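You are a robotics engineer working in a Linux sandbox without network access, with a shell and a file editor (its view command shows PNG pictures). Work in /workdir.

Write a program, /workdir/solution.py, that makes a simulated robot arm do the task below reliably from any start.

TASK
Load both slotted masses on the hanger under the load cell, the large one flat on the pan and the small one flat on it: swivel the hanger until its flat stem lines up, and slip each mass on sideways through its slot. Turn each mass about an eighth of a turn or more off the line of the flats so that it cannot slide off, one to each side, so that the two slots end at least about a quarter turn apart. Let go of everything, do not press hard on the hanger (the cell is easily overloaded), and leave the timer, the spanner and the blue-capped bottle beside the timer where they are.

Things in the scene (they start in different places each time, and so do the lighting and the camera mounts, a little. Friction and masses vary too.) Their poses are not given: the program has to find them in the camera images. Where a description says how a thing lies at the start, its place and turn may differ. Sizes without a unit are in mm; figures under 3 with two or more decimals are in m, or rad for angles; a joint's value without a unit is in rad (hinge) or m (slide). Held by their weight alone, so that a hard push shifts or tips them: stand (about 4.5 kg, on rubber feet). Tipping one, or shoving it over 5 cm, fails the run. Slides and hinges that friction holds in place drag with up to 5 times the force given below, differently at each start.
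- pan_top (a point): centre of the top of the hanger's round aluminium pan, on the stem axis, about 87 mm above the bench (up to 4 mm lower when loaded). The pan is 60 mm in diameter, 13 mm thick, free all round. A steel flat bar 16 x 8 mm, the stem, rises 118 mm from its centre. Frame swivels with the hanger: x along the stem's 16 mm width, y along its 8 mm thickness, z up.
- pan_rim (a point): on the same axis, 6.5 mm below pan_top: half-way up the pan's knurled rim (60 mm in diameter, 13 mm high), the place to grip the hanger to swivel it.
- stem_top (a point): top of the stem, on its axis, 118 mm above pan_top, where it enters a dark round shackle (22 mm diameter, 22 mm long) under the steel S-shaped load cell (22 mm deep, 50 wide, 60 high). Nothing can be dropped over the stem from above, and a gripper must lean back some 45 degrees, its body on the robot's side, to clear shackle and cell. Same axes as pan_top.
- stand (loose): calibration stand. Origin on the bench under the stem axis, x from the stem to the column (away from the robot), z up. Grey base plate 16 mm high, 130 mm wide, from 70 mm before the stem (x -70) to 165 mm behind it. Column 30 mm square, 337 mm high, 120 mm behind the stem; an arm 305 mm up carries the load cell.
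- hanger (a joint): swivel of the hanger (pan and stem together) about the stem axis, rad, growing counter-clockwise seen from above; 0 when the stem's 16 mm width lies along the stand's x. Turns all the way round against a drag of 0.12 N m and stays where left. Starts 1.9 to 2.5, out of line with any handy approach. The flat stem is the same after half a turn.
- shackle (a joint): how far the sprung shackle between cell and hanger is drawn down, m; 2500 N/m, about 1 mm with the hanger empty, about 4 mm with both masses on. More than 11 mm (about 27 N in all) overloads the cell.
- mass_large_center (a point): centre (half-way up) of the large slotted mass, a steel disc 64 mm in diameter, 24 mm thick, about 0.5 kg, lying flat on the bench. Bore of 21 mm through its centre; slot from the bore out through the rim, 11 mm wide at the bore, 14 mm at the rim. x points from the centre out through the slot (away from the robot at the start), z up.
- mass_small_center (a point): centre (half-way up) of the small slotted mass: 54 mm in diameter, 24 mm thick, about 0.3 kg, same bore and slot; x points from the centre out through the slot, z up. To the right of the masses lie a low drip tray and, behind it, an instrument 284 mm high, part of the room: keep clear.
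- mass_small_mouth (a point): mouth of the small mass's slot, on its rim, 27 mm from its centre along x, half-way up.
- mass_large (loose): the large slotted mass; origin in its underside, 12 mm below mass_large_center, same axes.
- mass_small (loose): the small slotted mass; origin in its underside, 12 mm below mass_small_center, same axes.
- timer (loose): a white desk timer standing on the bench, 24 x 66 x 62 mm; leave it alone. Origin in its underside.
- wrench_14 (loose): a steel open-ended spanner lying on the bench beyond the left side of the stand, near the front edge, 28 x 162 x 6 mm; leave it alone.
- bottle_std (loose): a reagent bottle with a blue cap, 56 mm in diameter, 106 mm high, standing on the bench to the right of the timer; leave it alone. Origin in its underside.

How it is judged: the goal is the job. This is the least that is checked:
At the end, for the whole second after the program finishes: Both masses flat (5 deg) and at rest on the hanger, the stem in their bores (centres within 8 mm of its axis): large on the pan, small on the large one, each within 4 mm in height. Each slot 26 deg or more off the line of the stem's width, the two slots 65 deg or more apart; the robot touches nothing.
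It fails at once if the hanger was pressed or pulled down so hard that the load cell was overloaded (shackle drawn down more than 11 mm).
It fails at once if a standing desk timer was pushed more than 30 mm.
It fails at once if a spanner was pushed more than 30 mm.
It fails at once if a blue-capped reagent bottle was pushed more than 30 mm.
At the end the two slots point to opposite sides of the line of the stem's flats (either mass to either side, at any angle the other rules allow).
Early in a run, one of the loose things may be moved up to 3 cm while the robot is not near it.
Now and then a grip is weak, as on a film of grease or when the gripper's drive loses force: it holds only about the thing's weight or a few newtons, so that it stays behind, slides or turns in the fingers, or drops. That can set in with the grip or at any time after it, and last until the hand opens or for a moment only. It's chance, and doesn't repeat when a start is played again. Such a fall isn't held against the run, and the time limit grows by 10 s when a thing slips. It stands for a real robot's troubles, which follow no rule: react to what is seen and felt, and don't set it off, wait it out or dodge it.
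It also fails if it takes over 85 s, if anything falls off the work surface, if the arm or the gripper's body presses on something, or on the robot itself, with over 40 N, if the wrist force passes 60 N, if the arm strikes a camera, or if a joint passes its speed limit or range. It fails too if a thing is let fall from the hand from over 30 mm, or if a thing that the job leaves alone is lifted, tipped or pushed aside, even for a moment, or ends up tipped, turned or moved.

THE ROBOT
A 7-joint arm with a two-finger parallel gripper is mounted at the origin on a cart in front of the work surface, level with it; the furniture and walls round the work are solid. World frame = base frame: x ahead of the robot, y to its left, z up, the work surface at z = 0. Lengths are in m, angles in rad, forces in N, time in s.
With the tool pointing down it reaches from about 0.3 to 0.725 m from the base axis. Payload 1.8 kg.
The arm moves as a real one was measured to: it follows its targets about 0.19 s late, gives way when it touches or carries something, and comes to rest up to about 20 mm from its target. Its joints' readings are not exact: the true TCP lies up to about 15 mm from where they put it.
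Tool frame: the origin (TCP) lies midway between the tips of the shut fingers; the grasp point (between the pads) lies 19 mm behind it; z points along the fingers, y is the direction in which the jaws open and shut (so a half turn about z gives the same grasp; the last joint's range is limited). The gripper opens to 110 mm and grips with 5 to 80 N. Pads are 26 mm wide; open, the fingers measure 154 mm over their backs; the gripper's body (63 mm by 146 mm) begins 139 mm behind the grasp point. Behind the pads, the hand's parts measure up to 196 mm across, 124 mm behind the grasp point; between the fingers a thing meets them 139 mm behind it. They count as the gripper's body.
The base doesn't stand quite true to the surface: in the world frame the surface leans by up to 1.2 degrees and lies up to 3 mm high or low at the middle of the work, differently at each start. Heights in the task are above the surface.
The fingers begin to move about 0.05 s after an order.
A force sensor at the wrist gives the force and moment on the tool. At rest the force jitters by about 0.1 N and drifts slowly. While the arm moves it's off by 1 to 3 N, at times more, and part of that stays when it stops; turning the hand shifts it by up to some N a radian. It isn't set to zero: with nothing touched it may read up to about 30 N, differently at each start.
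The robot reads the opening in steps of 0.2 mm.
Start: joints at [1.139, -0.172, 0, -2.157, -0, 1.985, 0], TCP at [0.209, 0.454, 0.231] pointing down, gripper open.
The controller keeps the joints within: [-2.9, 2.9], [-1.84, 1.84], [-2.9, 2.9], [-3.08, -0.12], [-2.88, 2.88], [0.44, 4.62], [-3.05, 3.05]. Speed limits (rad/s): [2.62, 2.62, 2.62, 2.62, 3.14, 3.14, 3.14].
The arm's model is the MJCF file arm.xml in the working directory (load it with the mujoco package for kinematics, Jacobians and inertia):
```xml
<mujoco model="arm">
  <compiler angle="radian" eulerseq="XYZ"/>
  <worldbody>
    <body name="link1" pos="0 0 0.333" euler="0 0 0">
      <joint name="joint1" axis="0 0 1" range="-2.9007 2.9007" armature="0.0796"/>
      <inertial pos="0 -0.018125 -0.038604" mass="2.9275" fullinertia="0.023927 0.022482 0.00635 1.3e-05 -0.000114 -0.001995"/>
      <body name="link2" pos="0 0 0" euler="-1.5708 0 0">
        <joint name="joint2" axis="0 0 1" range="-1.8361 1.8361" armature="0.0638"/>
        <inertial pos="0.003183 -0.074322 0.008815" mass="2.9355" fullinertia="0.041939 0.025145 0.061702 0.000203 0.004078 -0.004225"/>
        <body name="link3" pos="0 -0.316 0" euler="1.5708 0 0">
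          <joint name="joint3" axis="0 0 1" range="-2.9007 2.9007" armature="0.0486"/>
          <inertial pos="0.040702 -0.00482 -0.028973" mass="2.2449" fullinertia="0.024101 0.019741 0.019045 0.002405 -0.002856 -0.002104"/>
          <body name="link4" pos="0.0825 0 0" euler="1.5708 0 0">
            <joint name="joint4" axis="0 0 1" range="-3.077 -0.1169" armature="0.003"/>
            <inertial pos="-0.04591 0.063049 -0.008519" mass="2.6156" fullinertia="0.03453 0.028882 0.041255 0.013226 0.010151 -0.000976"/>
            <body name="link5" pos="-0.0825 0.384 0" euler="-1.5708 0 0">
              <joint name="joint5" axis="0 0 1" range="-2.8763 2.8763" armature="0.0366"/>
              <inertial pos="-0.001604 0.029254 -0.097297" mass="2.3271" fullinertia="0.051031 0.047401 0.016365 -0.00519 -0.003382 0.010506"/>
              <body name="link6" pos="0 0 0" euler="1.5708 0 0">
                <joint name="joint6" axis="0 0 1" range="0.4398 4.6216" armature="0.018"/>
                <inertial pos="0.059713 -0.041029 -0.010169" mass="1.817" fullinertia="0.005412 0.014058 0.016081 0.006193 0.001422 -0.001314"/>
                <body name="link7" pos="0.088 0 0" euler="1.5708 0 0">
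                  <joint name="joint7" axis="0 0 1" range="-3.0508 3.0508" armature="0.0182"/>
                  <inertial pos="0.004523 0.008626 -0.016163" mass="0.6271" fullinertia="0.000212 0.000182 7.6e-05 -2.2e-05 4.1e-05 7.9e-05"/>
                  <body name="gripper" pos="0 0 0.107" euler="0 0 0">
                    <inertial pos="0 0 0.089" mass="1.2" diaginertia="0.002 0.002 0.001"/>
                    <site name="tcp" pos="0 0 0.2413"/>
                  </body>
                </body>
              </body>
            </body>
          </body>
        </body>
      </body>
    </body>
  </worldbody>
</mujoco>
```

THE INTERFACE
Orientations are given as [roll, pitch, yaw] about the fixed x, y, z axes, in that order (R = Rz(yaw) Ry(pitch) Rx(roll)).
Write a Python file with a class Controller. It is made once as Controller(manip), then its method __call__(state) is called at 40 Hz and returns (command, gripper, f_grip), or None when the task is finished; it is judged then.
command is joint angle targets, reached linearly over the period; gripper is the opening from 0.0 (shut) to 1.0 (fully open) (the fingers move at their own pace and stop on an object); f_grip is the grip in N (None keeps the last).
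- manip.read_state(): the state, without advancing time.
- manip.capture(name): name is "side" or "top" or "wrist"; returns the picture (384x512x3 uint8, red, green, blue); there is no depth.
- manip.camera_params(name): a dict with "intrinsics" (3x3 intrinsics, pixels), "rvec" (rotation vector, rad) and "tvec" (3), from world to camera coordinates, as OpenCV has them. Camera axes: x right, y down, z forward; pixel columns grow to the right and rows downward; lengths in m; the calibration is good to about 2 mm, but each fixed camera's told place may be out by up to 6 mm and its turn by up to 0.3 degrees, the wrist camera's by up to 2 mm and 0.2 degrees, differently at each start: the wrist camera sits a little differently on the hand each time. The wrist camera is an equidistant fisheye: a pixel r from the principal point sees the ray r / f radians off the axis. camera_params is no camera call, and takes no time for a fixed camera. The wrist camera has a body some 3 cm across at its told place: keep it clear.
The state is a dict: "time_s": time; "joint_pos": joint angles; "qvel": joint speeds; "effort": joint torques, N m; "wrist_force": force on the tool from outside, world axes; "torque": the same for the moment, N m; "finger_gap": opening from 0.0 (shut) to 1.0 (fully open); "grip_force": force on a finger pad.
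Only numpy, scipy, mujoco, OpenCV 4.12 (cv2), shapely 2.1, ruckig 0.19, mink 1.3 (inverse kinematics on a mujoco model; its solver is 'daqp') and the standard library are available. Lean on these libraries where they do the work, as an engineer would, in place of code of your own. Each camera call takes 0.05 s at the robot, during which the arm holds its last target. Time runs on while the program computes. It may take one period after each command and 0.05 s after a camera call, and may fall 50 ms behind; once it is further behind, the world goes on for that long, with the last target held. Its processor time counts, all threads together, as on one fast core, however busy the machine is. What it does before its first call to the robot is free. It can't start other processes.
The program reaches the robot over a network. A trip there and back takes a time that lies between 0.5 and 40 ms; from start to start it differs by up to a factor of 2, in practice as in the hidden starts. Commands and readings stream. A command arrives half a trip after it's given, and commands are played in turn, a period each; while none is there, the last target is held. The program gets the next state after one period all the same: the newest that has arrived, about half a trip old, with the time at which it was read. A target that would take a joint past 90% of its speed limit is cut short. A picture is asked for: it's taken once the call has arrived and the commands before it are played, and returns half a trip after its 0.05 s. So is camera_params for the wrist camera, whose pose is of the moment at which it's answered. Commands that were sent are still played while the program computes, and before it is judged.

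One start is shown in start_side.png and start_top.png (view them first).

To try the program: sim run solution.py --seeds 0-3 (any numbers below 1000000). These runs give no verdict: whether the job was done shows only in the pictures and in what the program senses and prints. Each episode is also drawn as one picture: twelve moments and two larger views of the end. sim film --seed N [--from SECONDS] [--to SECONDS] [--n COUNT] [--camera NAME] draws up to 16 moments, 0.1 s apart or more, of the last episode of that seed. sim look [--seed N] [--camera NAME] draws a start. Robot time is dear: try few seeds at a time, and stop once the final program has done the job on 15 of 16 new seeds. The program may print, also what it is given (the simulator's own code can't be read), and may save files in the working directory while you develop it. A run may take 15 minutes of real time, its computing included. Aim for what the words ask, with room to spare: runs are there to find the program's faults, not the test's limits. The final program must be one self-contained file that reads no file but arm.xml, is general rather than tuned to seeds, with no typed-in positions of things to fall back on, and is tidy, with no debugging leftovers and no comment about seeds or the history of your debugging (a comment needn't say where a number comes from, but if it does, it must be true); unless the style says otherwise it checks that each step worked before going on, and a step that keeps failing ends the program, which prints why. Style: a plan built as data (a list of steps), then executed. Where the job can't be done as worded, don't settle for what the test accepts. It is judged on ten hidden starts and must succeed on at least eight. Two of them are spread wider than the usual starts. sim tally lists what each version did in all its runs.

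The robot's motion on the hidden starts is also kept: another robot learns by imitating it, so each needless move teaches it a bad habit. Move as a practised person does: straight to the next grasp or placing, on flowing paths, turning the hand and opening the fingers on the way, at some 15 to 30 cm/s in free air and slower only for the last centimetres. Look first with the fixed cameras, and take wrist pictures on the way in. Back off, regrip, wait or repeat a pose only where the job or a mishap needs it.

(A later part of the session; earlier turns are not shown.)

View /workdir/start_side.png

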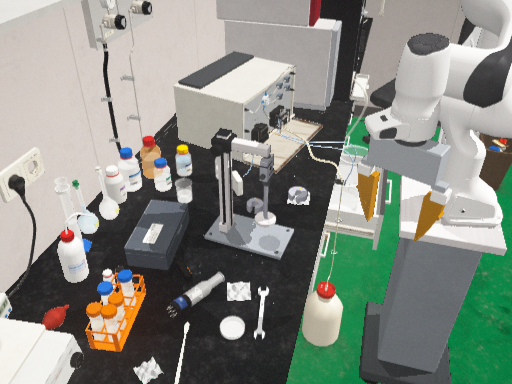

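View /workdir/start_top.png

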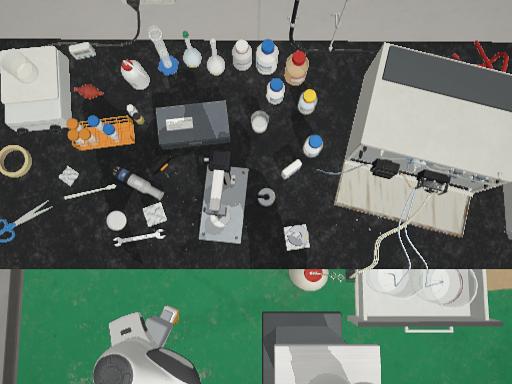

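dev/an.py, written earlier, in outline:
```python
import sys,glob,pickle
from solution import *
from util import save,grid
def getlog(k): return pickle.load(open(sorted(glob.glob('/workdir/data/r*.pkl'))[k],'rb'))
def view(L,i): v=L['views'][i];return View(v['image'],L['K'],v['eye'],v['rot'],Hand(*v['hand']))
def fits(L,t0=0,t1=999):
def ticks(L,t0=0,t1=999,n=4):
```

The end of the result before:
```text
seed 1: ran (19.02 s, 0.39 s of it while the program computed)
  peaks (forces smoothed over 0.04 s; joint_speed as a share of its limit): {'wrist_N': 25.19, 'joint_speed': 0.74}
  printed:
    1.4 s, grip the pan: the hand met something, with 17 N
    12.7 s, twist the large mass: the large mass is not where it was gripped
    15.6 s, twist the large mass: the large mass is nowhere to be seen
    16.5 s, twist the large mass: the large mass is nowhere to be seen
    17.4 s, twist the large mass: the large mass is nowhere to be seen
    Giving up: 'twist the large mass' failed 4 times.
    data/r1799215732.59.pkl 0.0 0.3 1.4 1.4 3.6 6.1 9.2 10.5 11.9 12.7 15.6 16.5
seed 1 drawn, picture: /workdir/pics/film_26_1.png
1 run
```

```bash
cd /workdir/dev; python -c "
from an import *
L=getlog(-1);fits(L);ticks(L,0,14,4);pics(L,range(len(L['views'])))"
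```

View /workdir/pics/film_26_1.png

View /tmp/z0.png

```text
 0  1.64 grip the pan stand [495.9 367.1  -1.1] [15.2 -0.   0.  99.9] S pan:0.0 plate:0.4 stem:0.2 
 1  1.87 grip the pan stand [507.5 356.7   2.7] [ 14.3  -0.   -0.  135.1] S plate:0.3 
 2  2.12 grip the pan stand [509.4 345.1  -2. ] [ 14.   -0.5  -0.1 128.5] S pan:0.8 plate:1.0 stem:0.9 stem f:0.2 
 3  2.74 grip the pan stand [508.4 347.2  -0.8] [ 14.   -0.4   0.1 128.6]  pan:0.1 plate:0.7 stem:0.5 stem f:0.0 
 3  2.74 grip the pan stand [502.7 347.1  -1.7] [ 14.1  -1.3   0.1 129.4] S pan:0.8 plate:1.0 stem:0.8 stem f:0.4 
 4  3.04 grip the pan stand [502.2 347.1  -0.6] [ 14.2  -1.2   0.3 130.3]  pan:0.8 plate:1.0 stem:1.0 stem f:0.4 
 5  5.83 swivel the h stand [502.1 350.7   2.1] [14.3 -0.6  0.3 58.4]  pan:0.8 plate:1.0 stem:0.8 stem f:0.6 
 6  7.59 pick the lar large [471.3  89.2   0. ] [99.3 -0.   0. ] S  
 7  7.82 pick the lar large [470.2  92.4  -4.4] [97.  -0.1 -0.1] S rim:1.0 slot:1.0 
 8  8.27 pick the lar large [469.7  92.8  -4.3] [97.3 -0.4  0.3]  bore:1.0 rim:0.9 slot:0.9 
 9  8.49 pick the lar large [469.9  92.2  -0.8] [97.6 -0.6  0.7]  bore:0.9 rim:1.0 slot:0.9 
10  9.19 pick the lar large [469.   92.6  -0. ] [97.6 -0.5  0.8]  bore:1.0 rim:1.0 slot:0.9 
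11 10.53 line up the  large [468.2 290.1 100.1] [62.1  1.3  2.2]  bore:1.0 rim:1.0 slot:0.8 inhand [-15.5  -1.8   3.7]
11 10.53 line up the  stand [500.9 350.6   1.3] [13.7 -0.8  0.8 60. ]  pan:1.0 plate:1.0 stem:0.9 stem f:0.7 rel [70.6 -1. ] tw 2.1
12 10.81 slip on the  large [468.  297.3  97.1] [57.6  2.9  3.7]  bore:1.0 rim:0.8 slot:0.5 inhand [-15.2  -2.4   3.4]
12 10.81 slip on the  stand [500.2 347.5   2.3] [14.2 -0.6  0.9 60.7]  pan:1.0 plate:1.0 stem:0.9 stem f:0.7 rel [61.3 -1.1] tw -3.0
13 11.09 slip on the  large [478.  309.7  95.8] [60.1  0.6  1.8]  bore:1.0 rim:1.0 slot:0.8 inhand [-15.4  -1.4   4. ]
13 11.09 slip on the  stand [500.2 348.6   2.8] [14.5 -0.7  0.9 62.1]  pan:1.0 plate:1.0 stem:1.0 rel [46.5 -0.5] tw -2.1
14 11.37 slip on the  large [485.9 324.2  98.4] [63.2 -0.2  2.1]  bore:1.0 rim:0.8 slot:0.9 inhand [-15.   -1.4   2.7]
14 11.37 slip on the  stand [500.9 348.1   2.8] [14.2 -0.8  0.8 62.6]  pan:1.0 plate:1.0 stem:0.9 rel [29.9 -3.2] tw 0.6
15 11.64 slip on the  large [495.7 339.8  97.1] [63.9  0.1  2.7]  bore:0.9 rim:1.0 slot:0.8 inhand [-15.2  -1.7   3. ]
15 11.64 slip on the  stand [501.5 348.7   1.7] [14.2 -0.8  0.7 62.8]  plate:1.0 stem:0.8 rel [12.4 -1.8] tw 1.1
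16 11.92 slip on the  large [501.7 351.4  94.6] [63.5  1.2  2.9]  bore:0.8 rim:0.9 slot:1.0 inhand [-15.4  -1.9   4.5]
16 11.92 slip on the  stand [501.7 349.3   2.1] [14.1 -0.8  0.7 62.6]  plate:1.0 stem:0.6 rel [-0.2 -1.5] tw 0.8
17 12.30 twist the la large [502.2 351.3  93.8] [66.2  1.4  2.7]  bore:0.6 rim:0.9 slot:1.0 inhand [-15.2  -1.8   3.9]
17 12.30 twist the la stand [501.5 349.1   1.9] [14.4 -0.8  0.7 62.6]  plate:1.0 stem:0.8 rel [-0.7 -0.8] tw 3.6
18 12.68 twist the la large [500.6 350.7  94.6] [85.8  0.6  2.1]  bore:0.9 rim:1.0 inhand [-15.2  -1.8   4.6]
18 12.68 twist the la large [500.7 351.7  93.3] [79.8  1.6  1.9] S bore:0.9 rim:1.0 inhand [-15.2  -2.    6.2]
19 13.82 RECOVER twis stand [501.5 347.9  -0. ] [14.1 -1.2  0.6 65.2]  plate:1.0 stem:0.9 
19 13.82 RECOVER twis large [502.5 349.4  86. ] [91.7  0.5  0.4] S bore:0.8 rim:0.9 
20 14.62 RECOVER twis large [491.8 357.5   0.6] [1.7 0.  0.2] S rim:0.6 
20 14.62 RECOVER twis large [492.2 351.1  16.8] [1.7 0.3 0.3] S rim:0.7 
21 16.14 RECOVER twis large [546.  393.6   0.9] [-40.3   0.    0.1] S rim:0.5 
21 16.14 RECOVER twis large [553.1 374.6  17.1] [49.7  0.1 -0.1] S rim:0.6 
22 17.02 RECOVER twis large [540.2 394.4   1.1] [-40.3  -0.   -0. ] S rim:0.2 
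22 17.02 RECOVER twis large [552.7 374.8  17.9] [49.7  0.2 -0. ] S rim:0.7 
 0.36 grip the p [205.5 446.  227.8  65.3] err [-308.9  154.5  108.3  -38.7] F [ 0.1 -0.  -0. ] gap 109.9 gf 0
 0.46 grip the p [206.1 445.6 227.6  65.3] err [-308.3  154.2  108.1  -38.7] F [-1.4  0.5  0.2] gap 86.9 gf 0
 0.56 grip the p [210.3 443.8 226.5  65.8] err [-304.1  152.3  107.   -38.2] F [-1.5  1.4  0.8] gap 79.1 gf 0
 0.66 grip the p [220.7 440.8 226.   66.9] err [-293.7  149.4  106.5  -37.1] F [-1.8  1.  -0.9] gap 78.0 gf 0
 0.76 grip the p [237.1 436.  226.4  68.6] err [-277.2  144.6  106.9  -35.4] F [-1.4  1.6 -2.2] gap 78.0 gf 0
 0.86 grip the p [258.5 428.9 226.5  70.9] err [-255.9  137.5  107.   -33.1] F [-1.9  1.  -0.6] gap 78.0 gf 0
 0.96 grip the p [283.3 418.9 224.7  74. ] err [-231.1  127.5  105.2  -30. ] F [-0.   1.  -0.5] gap 78.0 gf 0
 1.06 grip the p [310.2 406.1 220.4  77.7] err [-204.2  114.6  100.9  -26.3] F [-1.5  0.   1.7] gap 78.0 gf 0
 1.16 grip the p [337.7 390.9 214.3  82. ] err [-176.7   99.5   94.8  -22. ] F [-1.3  0.2 -1.8] gap 78.0 gf 0
 1.26 grip the p [364.6 375.1 208.3  86.7] err [-149.8   83.7   88.8  -17.3] F [ 0.6  1.3 -1.1] gap 78.0 gf 0
 1.36 grip the p [388.4 360.9 204.4  91.6] err [-125.9   69.5   84.9  -12.4] F [-7.7  0.4  8. ] gap 77.9 gf 16
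 1.46 grip the p [390.7 357.5 210.8  98.1] err [-123.6   66.1   91.3   -5.9] F [-1.6  2.5 -7. ] gap 77.9 gf 8
 1.56 grip the p [414.7 356.7 213.6 105.9] err [-99.   62.5  95.5   1.9] F [-7.7  0.4 -0.3] gap 77.7 gf 11
 1.74 grip the p [437.9 356.1 202.  106.7] err [-73.7  53.7  88.1   2.7] F [ 3.5  0.1 -8.1] gap 77.9 gf 3
 1.92 grip the p [469.6 344.1 163.6 106.3] err [-40.   33.3  54.1   2.3] F [ 7.9  2.  -8. ] gap 78.0 gf 0
 2.02 grip the p [482.8 320.9 136.2 105.8] err [-26.7  10.1  26.7   1.8] F [  3.8  -4.8 -11.1] gap 77.9 gf 4
 2.24 grip the p [506.3 306.3 105.4 103.6] err [-3.4 -4.6 -3.9 -0.4] F [ 6.8  3.8 -1.2] gap 78.0 gf 0
 2.34 grip the p [507.8 307.  101.7 103.6] err [-2.7 -3.8 -5.9 -0.4] F [5.7 3.7 0. ] gap 78.0 gf 0
 2.44 grip the p [511.8 310.4 100.2 103.8] err [-0.4 -0.4 -3.9 -0.2] F [5.4 4.1 1. ] gap 78.0 gf 0
 2.54 grip the p [516.8 312.7  97.5 104. ] err [ 2.4  1.7 -2.1  0. ] F [5.9 5.  1.2] gap 78.0 gf 0
 2.64 grip the p [519.2 313.9  93.2 104.1] err [ 3.2  1.5 -1.6  0.1] F [6.6 4.5 1.3] gap 78.0 gf 0
 2.82 grip the p [517.9 321.3  84.9 104. ] err [ 2.6  0.3 -2.3  0. ] F [5.7 4.  1.6] gap 78.0 gf 0
 2.92 grip the p [515.  328.7  80.9 104. ] err [ 3.3 -0.9 -2.5 -0. ] F [6.4 3.4 0.6] gap 78.0 gf 0
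 3.09 grip the p [505.5 346.2  74.1 103.9] err [ 1.4  1.1 -2.7 -0.1] F [ 5.2  4.5 -0.3] gap 78.0 gf 0
 3.19 grip the p [502.6 352.4  71.5 103.9] err [-0.   2.2 -2.9 -0.1] F [ 5.7  5.2 -0.4] gap 78.0 gf 0
 3.29 grip the p [502.  353.7  71.1 103.9] err [ 0.1  1.2 -2.6 -0.1] F [6.  5.1 0.2] gap 78.0 gf 0
 3.39 grip the p [502.8 352.9  71.5 103.9] err [ 1.  -0.  -2.4 -0.1] F [ 0.2 -0.5  0.2] gap 78.0 gf 0
 3.49 grip the p [503.5 352.   72.1 103.8] err [ 1.8 -0.9 -1.8 -0.2] F [ 0.4 -0.6  0.6] gap 61.1 gf 0
 3.59 swivel the [503.6 351.9  72.1 103.8] err [0. 0. 0. 0.] F [1.3 0.2 0. ] gap 55.2 gf 60
 3.69 swivel the [503.6 351.9  72.1 103.8] err [-0.  0. -0. -0.] F [1.4 0.2 0.1] gap 55.2 gf 60
 3.79 swivel the [503.8 351.6  71.5 103.7] err [ 0.2 -0.4 -0.6 -0. ] F [0.6 0.6 1.1] gap 55.2 gf 60
 3.89 swivel the [503.9 352.1  71.6 103.5] err [ 0.3  0.2 -0.5  0.2] F [-0.6 -0.1  1.4] gap 55.2 gf 60
 3.99 swivel the [504.  352.1  71.3 102.4] err [ 0.3  0.2 -0.8  0.3] F [-1.4 -0.3  1.7] gap 55.2 gf 60
 4.09 swivel the [504.  352.2  71.4 100.3] err [ 0.3  0.4 -0.8  0.2] F [-1.1 -0.2  2. ] gap 55.2 gf 60
 4.19 swivel the [504.1 352.4  71.5  97. ] err [ 0.2  0.7 -0.7  0.1] F [-1.5 -0.9  2.2] gap 55.2 gf 60
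 4.29 swivel the [504.2 352.6  71.5  92.7] err [ 0.2  1.1 -0.6  0. ] F [-1.1 -1.3  2.3] gap 55.2 gf 60
 4.39 swivel the [504.3 352.8  71.6  87.5] err [ 0.2  1.6 -0.7 -0.1] F [-1.6 -1.6  3.6] gap 55.2 gf 60
 4.49 swivel the [504.5 353.   71.6  81.4] err [ 0.3  2.1 -0.7 -0.2] F [-2.2 -1.2  2.9] gap 55.2 gf 60
 4.59 swivel the [504.6 353.1  71.8  74.8] err [ 0.3  2.5 -0.6 -0.3] F [-1.8 -2.1  3.1] gap 55.2 gf 60
 4.69 swivel the [504.9 353.3  72.   68. ] err [ 0.4  3.  -0.5 -0.4] F [-1.5 -2.7  1.8] gap 55.2 gf 60
 4.79 swivel the [505.1 353.2  72.4  61.1] err [ 0.4  3.2 -0.2 -0.5] F [-2.6 -1.8  2.5] gap 55.2 gf 60
 4.89 swivel the [505.3 353.1  72.9  54.6] err [ 0.5  3.4  0.4 -0.5] F [-2.3 -0.7  1.3] gap 55.2 gf 60
 4.99 swivel the [505.3 353.   73.6  48.6] err [ 0.4  3.5  1.  -0.4] F [-2.4 -0.6  1.8] gap 55.2 gf 60
 5.09 swivel the [505.5 352.9  74.   43.4] err [ 0.3  3.6  1.5 -0.3] F [-2.1  0.5  1.2] gap 55.2 gf 60
 5.19 swivel the [505.7 352.9  74.4  39.2] err [ 0.5  3.8  1.9 -0.1] F [-1.6  0.3  1.4] gap 55.2 gf 60
 5.29 swivel the [505.9 352.8  74.7  36. ] err [0.5 3.9 2.1 0.1] F [-1.4  0.7  0.3] gap 55.2 gf 60
 5.39 swivel the [505.9 352.7  75.   33.8] err [0.4 3.8 2.4 0.3] F [-1.4  0.6  0.1] gap 55.2 gf 60
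 5.49 swivel the [506.1 352.7  75.   32.6] err [0.6 3.9 2.4 0.4] F [-1.1  0.8  0.7] gap 55.2 gf 60
 5.59 swivel the [506.2 352.7  74.9  32.2] err [0.7 3.9 2.3 0.6] F [-1.1  0.8  1.1] gap 55.2 gf 60
 5.69 swivel the [506.1 352.8  74.9  32.1] err [0.6 4.  2.3 0.6] F [-1.3  0.5  1. ] gap 55.2 gf 60
 5.88 swivel the [506.3 352.5  74.9  32.1] err [0.8 3.7 2.3 0.6] F [-0.7 -0.5  0.5] gap 71.3 gf 0
 5.97 swivel the [506.6 352.1  74.9  32. ] err [1.1 3.3 2.3 0.5] F [-0.7 -0.5  0.3] gap 77.2 gf 0
 6.16 pick the l [502.8 347.4  74.   31.5] err [2.7 1.9 0.1 0. ] F [ 0.3 -0.2  0.2] gap 78.0 gf 0
 6.26 pick the l [495.8 340.5  75.   31.1] err [ 7.   1.9 -1.4 -0.4] F [1.8 2.5 0.2] gap 81.2 gf 0
 6.36 pick the l [480.9 325.3  80.6  31. ] err [ 6.5 -3.6  0.7 -0.8] F [-0.2  0.  -0.2] gap 81.9 gf 0
 6.46 pick the l [464.4 312.9  83.5  31.8] err [ 2.1 -4.9  0.8 -0.9] F [-1.4  0.   0.7] gap 82.1 gf 0
 6.56 pick the l [454.8 302.9  83.2  34.3] err [-1.7 -4.  -0.9 -0.4] F [-2.5  0.4  0.8] gap 82.1 gf 0
 6.66 pick the l [454.2 292.3  82.8  38. ] err [-2.5 -2.8 -1.5  0.1] F [-1.7 -0.2  0. ] gap 82.1 gf 0
 6.76 pick the l [457.2 277.4  83.7  42.7] err [-1.  -2.6 -0.4  0.4] F [-1.2 -0.8  1.5] gap 82.1 gf 0
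 6.86 pick the l [461.1 258.2  85.3  48.3] err [ 1.  -3.2  1.4  0.6] F [-0.9  1.3 -1.2] gap 82.1 gf 0
 6.96 pick the l [464.  236.7  86.5  54.6] err [ 1.7 -3.5  2.9  0.8] F [-3.   0.4  0.3] gap 82.1 gf 0
 7.06 pick the l [466.  214.7  87.4  61.3] err [ 1.4 -2.8  4.1  1. ] F [-0.6 -1.  -0. ] gap 82.1 gf 0
 7.16 pick the l [467.8 193.2  86.9  68. ] err [ 0.9 -1.5  3.8  1.1] F [-1.2  1.5  1.4] gap 82.1 gf 0
 7.26 pick the l [469.2 172.9  84.4  74.4] err [0.  0.  1.6 1.2] F [-0.3 -1.7 -0.5] gap 82.1 gf 0
 7.36 pick the l [470.5 153.9  81.3  80.1] err [-0.7  0.5 -1.2  1.2] F [-1.4 -1.5  1.1] gap 82.1 gf 0
 7.46 pick the l [471.8 137.1  79.2  84.6] err [-1.   0.  -3.1  1. ] F [ 0.9 -1.3  1.5] gap 82.1 gf 0
 7.64 pick the l [474.2 114.1  78.7  89.8] err [-0.8 -3.2 -3.3  0.5] F [-0.3 -1.5  0.4] gap 82.1 gf 0
 7.74 pick the l [476.5 106.3  80.1  91.1] err [ 0.9 -4.4 -1.9 -0.1] F [ 0.7 -2.2  1.2] gap 82.1 gf 0
 7.92 pick the l [476.6 107.5  81.   91.1] err [ 1.  -2.5 -0.8 -0.2] F [-0.2 -0.7  0.7] gap 82.1 gf 0
 8.02 pick the l [475.5 107.4  79.1  91. ] err [ 0.4 -0.9  0.3 -0.1] F [-0.5  0.7  0.8] gap 82.1 gf 0
 8.12 pick the l [473.4 103.1  71.2  90.3] err [-0.4 -1.  -0.7 -0.2] F [-0.5  0.6 -0.4] gap 82.1 gf 0
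 8.29 pick the l [469.5  94.   51.5  88.9] err [-1.6 -1.4 -1.7 -0.5] F [-1.7 -0.1 -0.3] gap 82.1 gf 0
 8.39 pick the l [468.1  91.1  40.5  88.5] err [-2.2 -1.7 -1.5 -0.6] F [-1.4 -1.4 -1.1] gap 82.1 gf 0
 8.57 pick the l [469.2  93.2  25.2  88.6] err [-0.6  0.4  0.4 -0.4] F [-0.9 -0.3 -1.7] gap 82.1 gf 0
 8.67 pick the l [469.3  93.9  17.2  88.7] err [-0.5  1.3  0.1 -0.3] F [-1.2 -0.1 -2.3] gap 82.1 gf 0
 8.77 pick the l [469.7  93.5  13.2  88.8] err [-0.1  1.2  0.2 -0.1] F [-0.6 -0.7 -1.9] gap 82.1 gf 0
 8.87 pick the l [470.2  92.7  11.9  88.9] err [ 0.3  0.5  0.5 -0.1] F [-0.2 -0.   0. ] gap 82.1 gf 0
 8.97 pick the l [470.5  92.2  11.9  88.8] err [ 0.6  0.   0.7 -0.2] F [-0.5  0.   0.2] gap 73.0 gf 0
 9.07 pick the l [470.6  92.2  11.9  88.8] err [ 0.7  0.   0.7 -0.2] F [-0.9  0.1  0.6] gap 60.1 gf 60
 9.24 line up th [471.   92.   12.1  88.8] err [ 0.3 -0.3  0.2 -0. ] F [-0.6  0.8 -2.9] gap 60.1 gf 60
 9.34 line up th [472.4  90.5  13.3  88.7] err [ 1.8 -1.7 -1.3 -0.2] F [-0.4 -0.2 -6.8] gap 60.1 gf 60
 9.44 line up th [472.3  90.2  24.6  88.9] err [ 1.7 -2.  -2.   0. ] F [-0.9  0.6 -7.2] gap 60.1 gf 60
 9.54 line up th [472.4  90.1  46.7  89. ] err [ 1.8 -2.2 -0.2  0.2] F [-0.8  0.6 -5.9] gap 60.1 gf 60
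 9.64 line up th [473.7  91.6  71.1  88.7] err [ 3.  -1.8  2.7  0.1] F [-0.7 -1.  -3.4] gap 60.1 gf 60
 9.74 line up th [473.8  98.2  87.9  87.3] err [ 3.2 -1.5  4.1 -0.1] F [ 1.7 -2.3 -1.7] gap 60.1 gf 60
 9.84 line up th [472.8 114.6  94.1  84.3] err [ 2.4  1.1  4.  -0.4] F [ 1.3 -3.  -0.9] gap 60.1 gf 60
 9.94 line up th [472.  139.   93.8  79.9] err [ 1.7  4.2  1.5 -0.7] F [ 0.4 -2.  -5.2] gap 60.1 gf 60
10.04 line up th [471.4 167.7  93.7  74.2] err [ 1.4  5.6 -1.3 -1. ] F [ 1.  -0.2 -5.2] gap 60.1 gf 60
10.14 line up th [472.  197.4  95.6  68.1] err [ 2.1  4.6 -2.4 -1.2] F [ 1.2 -2.3 -4. ] gap 60.1 gf 60
10.24 line up th [472.2 230.6 100.4  62.4] err [ 2.6  7.1 -0.6 -0.9] F [-0.1 -0.6 -2.2] gap 60.1 gf 60
10.34 line up th [472.  261.7 106.2  57.4] err [ 2.6 10.7  2.4 -0.6] F [ 1.2 -0.3 -3.7] gap 60.1 gf 60
10.44 line up th [470.  292.9 111.2  51.2] err [ 0.9  8.1  4.  -0.3] F [0. 0. 0.] gap 60.1 gf 60
10.62 slip on th [469.7 296.3 110.2  49.4] err [ 0.4  3.7  2.3 -0.6] F [ 1.  -0.8 -2. ] gap 60.1 gf 60
10.72 slip on th [472.2 297.7 107.2  49.4] err [-0.8 -1.6 -0.  -0.5] F [-0.4 -2.2 -1.6] gap 60.1 gf 60
10.91 slip on th [476.1 302.6 106.4  49.8] err [-0.3 -1.2 -0.3 -0.3] F [ 0.9 -1.9 -1.6] gap 60.1 gf 60
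11.01 slip on th [480.9 311.3 107.5  52. ] err [-0.7  1.9  0.6  0.1] F [ 0.5 -1.9 -1.4] gap 60.1 gf 60
11.19 slip on th [483.8 316.5 108.   52.7] err [-0.8  2.4  0.9  0.4] F [ 1.  -2.  -1.3] gap 60.1 gf 60
11.29 slip on th [489.8 327.  108.7  53.7] err [-0.1  1.   0.8  0.4] F [ 1.2 -2.2 -1.5] gap 60.1 gf 60
11.47 slip on th [493.6 333.2 108.7  54. ] err [0.3 1.  0.7 0.4] F [ 1.8 -2.4 -2.4] gap 60.1 gf 60
11.57 slip on th [499.  342.  107.   53.3] err [-0.1  0.6 -0.   0.2] F [ 0.7 -2.8 -1.5] gap 60.1 gf 60
11.74 slip on th [501.3 346.6 106.3  53.1] err [-0.3  1.3 -0.5  0.1] F [ 1.  -2.5 -1.7] gap 60.1 gf 60
11.84 slip on th [504.1 350.8 106.   52.7] err [-0.4  1.1 -0.2  0.1] F [ 0.9 -1.9 -1.1] gap 60.1 gf 60
12.02 twist the  [504.9 350.5 105.3  52.5] err [-0.2 -0.1 -0.8  0. ] F [ 0.9 -2.8 -1.5] gap 60.1 gf 60
12.12 twist the  [505.1 350.  105.   52.6] err [-0.  -0.8 -1.1 -0.3] F [ 0.4 -2.2 -1.8] gap 60.1 gf 60
12.22 twist the  [504.1 350.7 104.9  57. ] err [-1.  -0.1 -1.3  0.3] F [ 0.4 -1.6 -1.2] gap 60.1 gf 60
12.40 twist the  [505.  349.7 106.   60.6] err [-0.1 -1.2 -0.3  0. ] F [ 1.  -2.2 -1.6] gap 60.1 gf 60
12.50 twist the  [504.9 348.6 106.8  65.6] err [ 0.  -2.4  0.5 -0. ] F [-0.4 -2.8 -0.3] gap 60.1 gf 60
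12.60 twist the  [502.5 350.5 105.9  77.9] err [-1.8 -0.8 -0.4 -1.1] F [ 0.7 -2.  -0.5] gap 60.1 gf 60
12.78 RECOVER tw [503.3 349.6 106.   84.1] err [-1.1 -1.7 -0.3  2.7] F [ 1.  -2.7 -0.7] gap 60.1 gf 60
12.88 RECOVER tw [508.7 345.8 107.4  84.3] err [ 4.3 -5.6  1.1  2.7] F [0. 0. 0.] gap 60.1 gf 60
12.98 RECOVER tw [507.7 344.6 105.5  82.6] err [ 3.3 -6.7 -0.8  1. ] F [ 0.5 -0.2 -0.5] gap 60.1 gf 60
13.08 RECOVER tw [506.3 347.3 103.6  81.3] err [ 2.  -4.1 -2.6 -0.3] F [-0.1  1.  -0.7] gap 60.1 gf 60
13.18 RECOVER tw [504.  350.8 101.5  81.2] err [-0.3 -0.5 -3.8 -0.4] F [ 0.   1.2 -0.5] gap 60.1 gf 60
13.28 RECOVER tw [503.8 350.3  99.9  81.1] err [-0.5 -1.1 -3.3 -0.5] F [ 0.7  0.4 -0.8] gap 60.1 gf 60
13.38 RECOVER tw [504.3 350.2  99.5  80.9] err [-0.  -1.1 -1.  -0.7] F [0.3 0.6 0.1] gap 60.1 gf 60
13.48 RECOVER tw [505.2 350.4  98.9  80.8] err [ 0.9 -1.   1.1 -0.8] F [-0.6 -0.4  1.5] gap 60.1 gf 60
13.58 RECOVER tw [505.6 350.4  98.1  80.8] err [ 1.2 -0.9  3.  -0.8] F [-2.1 -0.7  3.3] gap 60.1 gf 60
13.68 RECOVER tw [505.7 350.7  97.7  80.9] err [ 1.3 -0.6  2.6 -0.7] F [-0.1  0.1  3.6] gap 69.3 gf 0
13.87 RECOVER tw [503.8 352.1  94.3  81.1] err [-0.6  0.8 -0.8 -0.4] F [1.  1.1 3.2] gap 81.7 gf 0
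13.97 RECOVER tw [503.3 351.5  93.6  81.2] err [-0.7  2.6 -2.  -0.4] F [0.8 3.3 2.9] gap 82.1 gf 0
```

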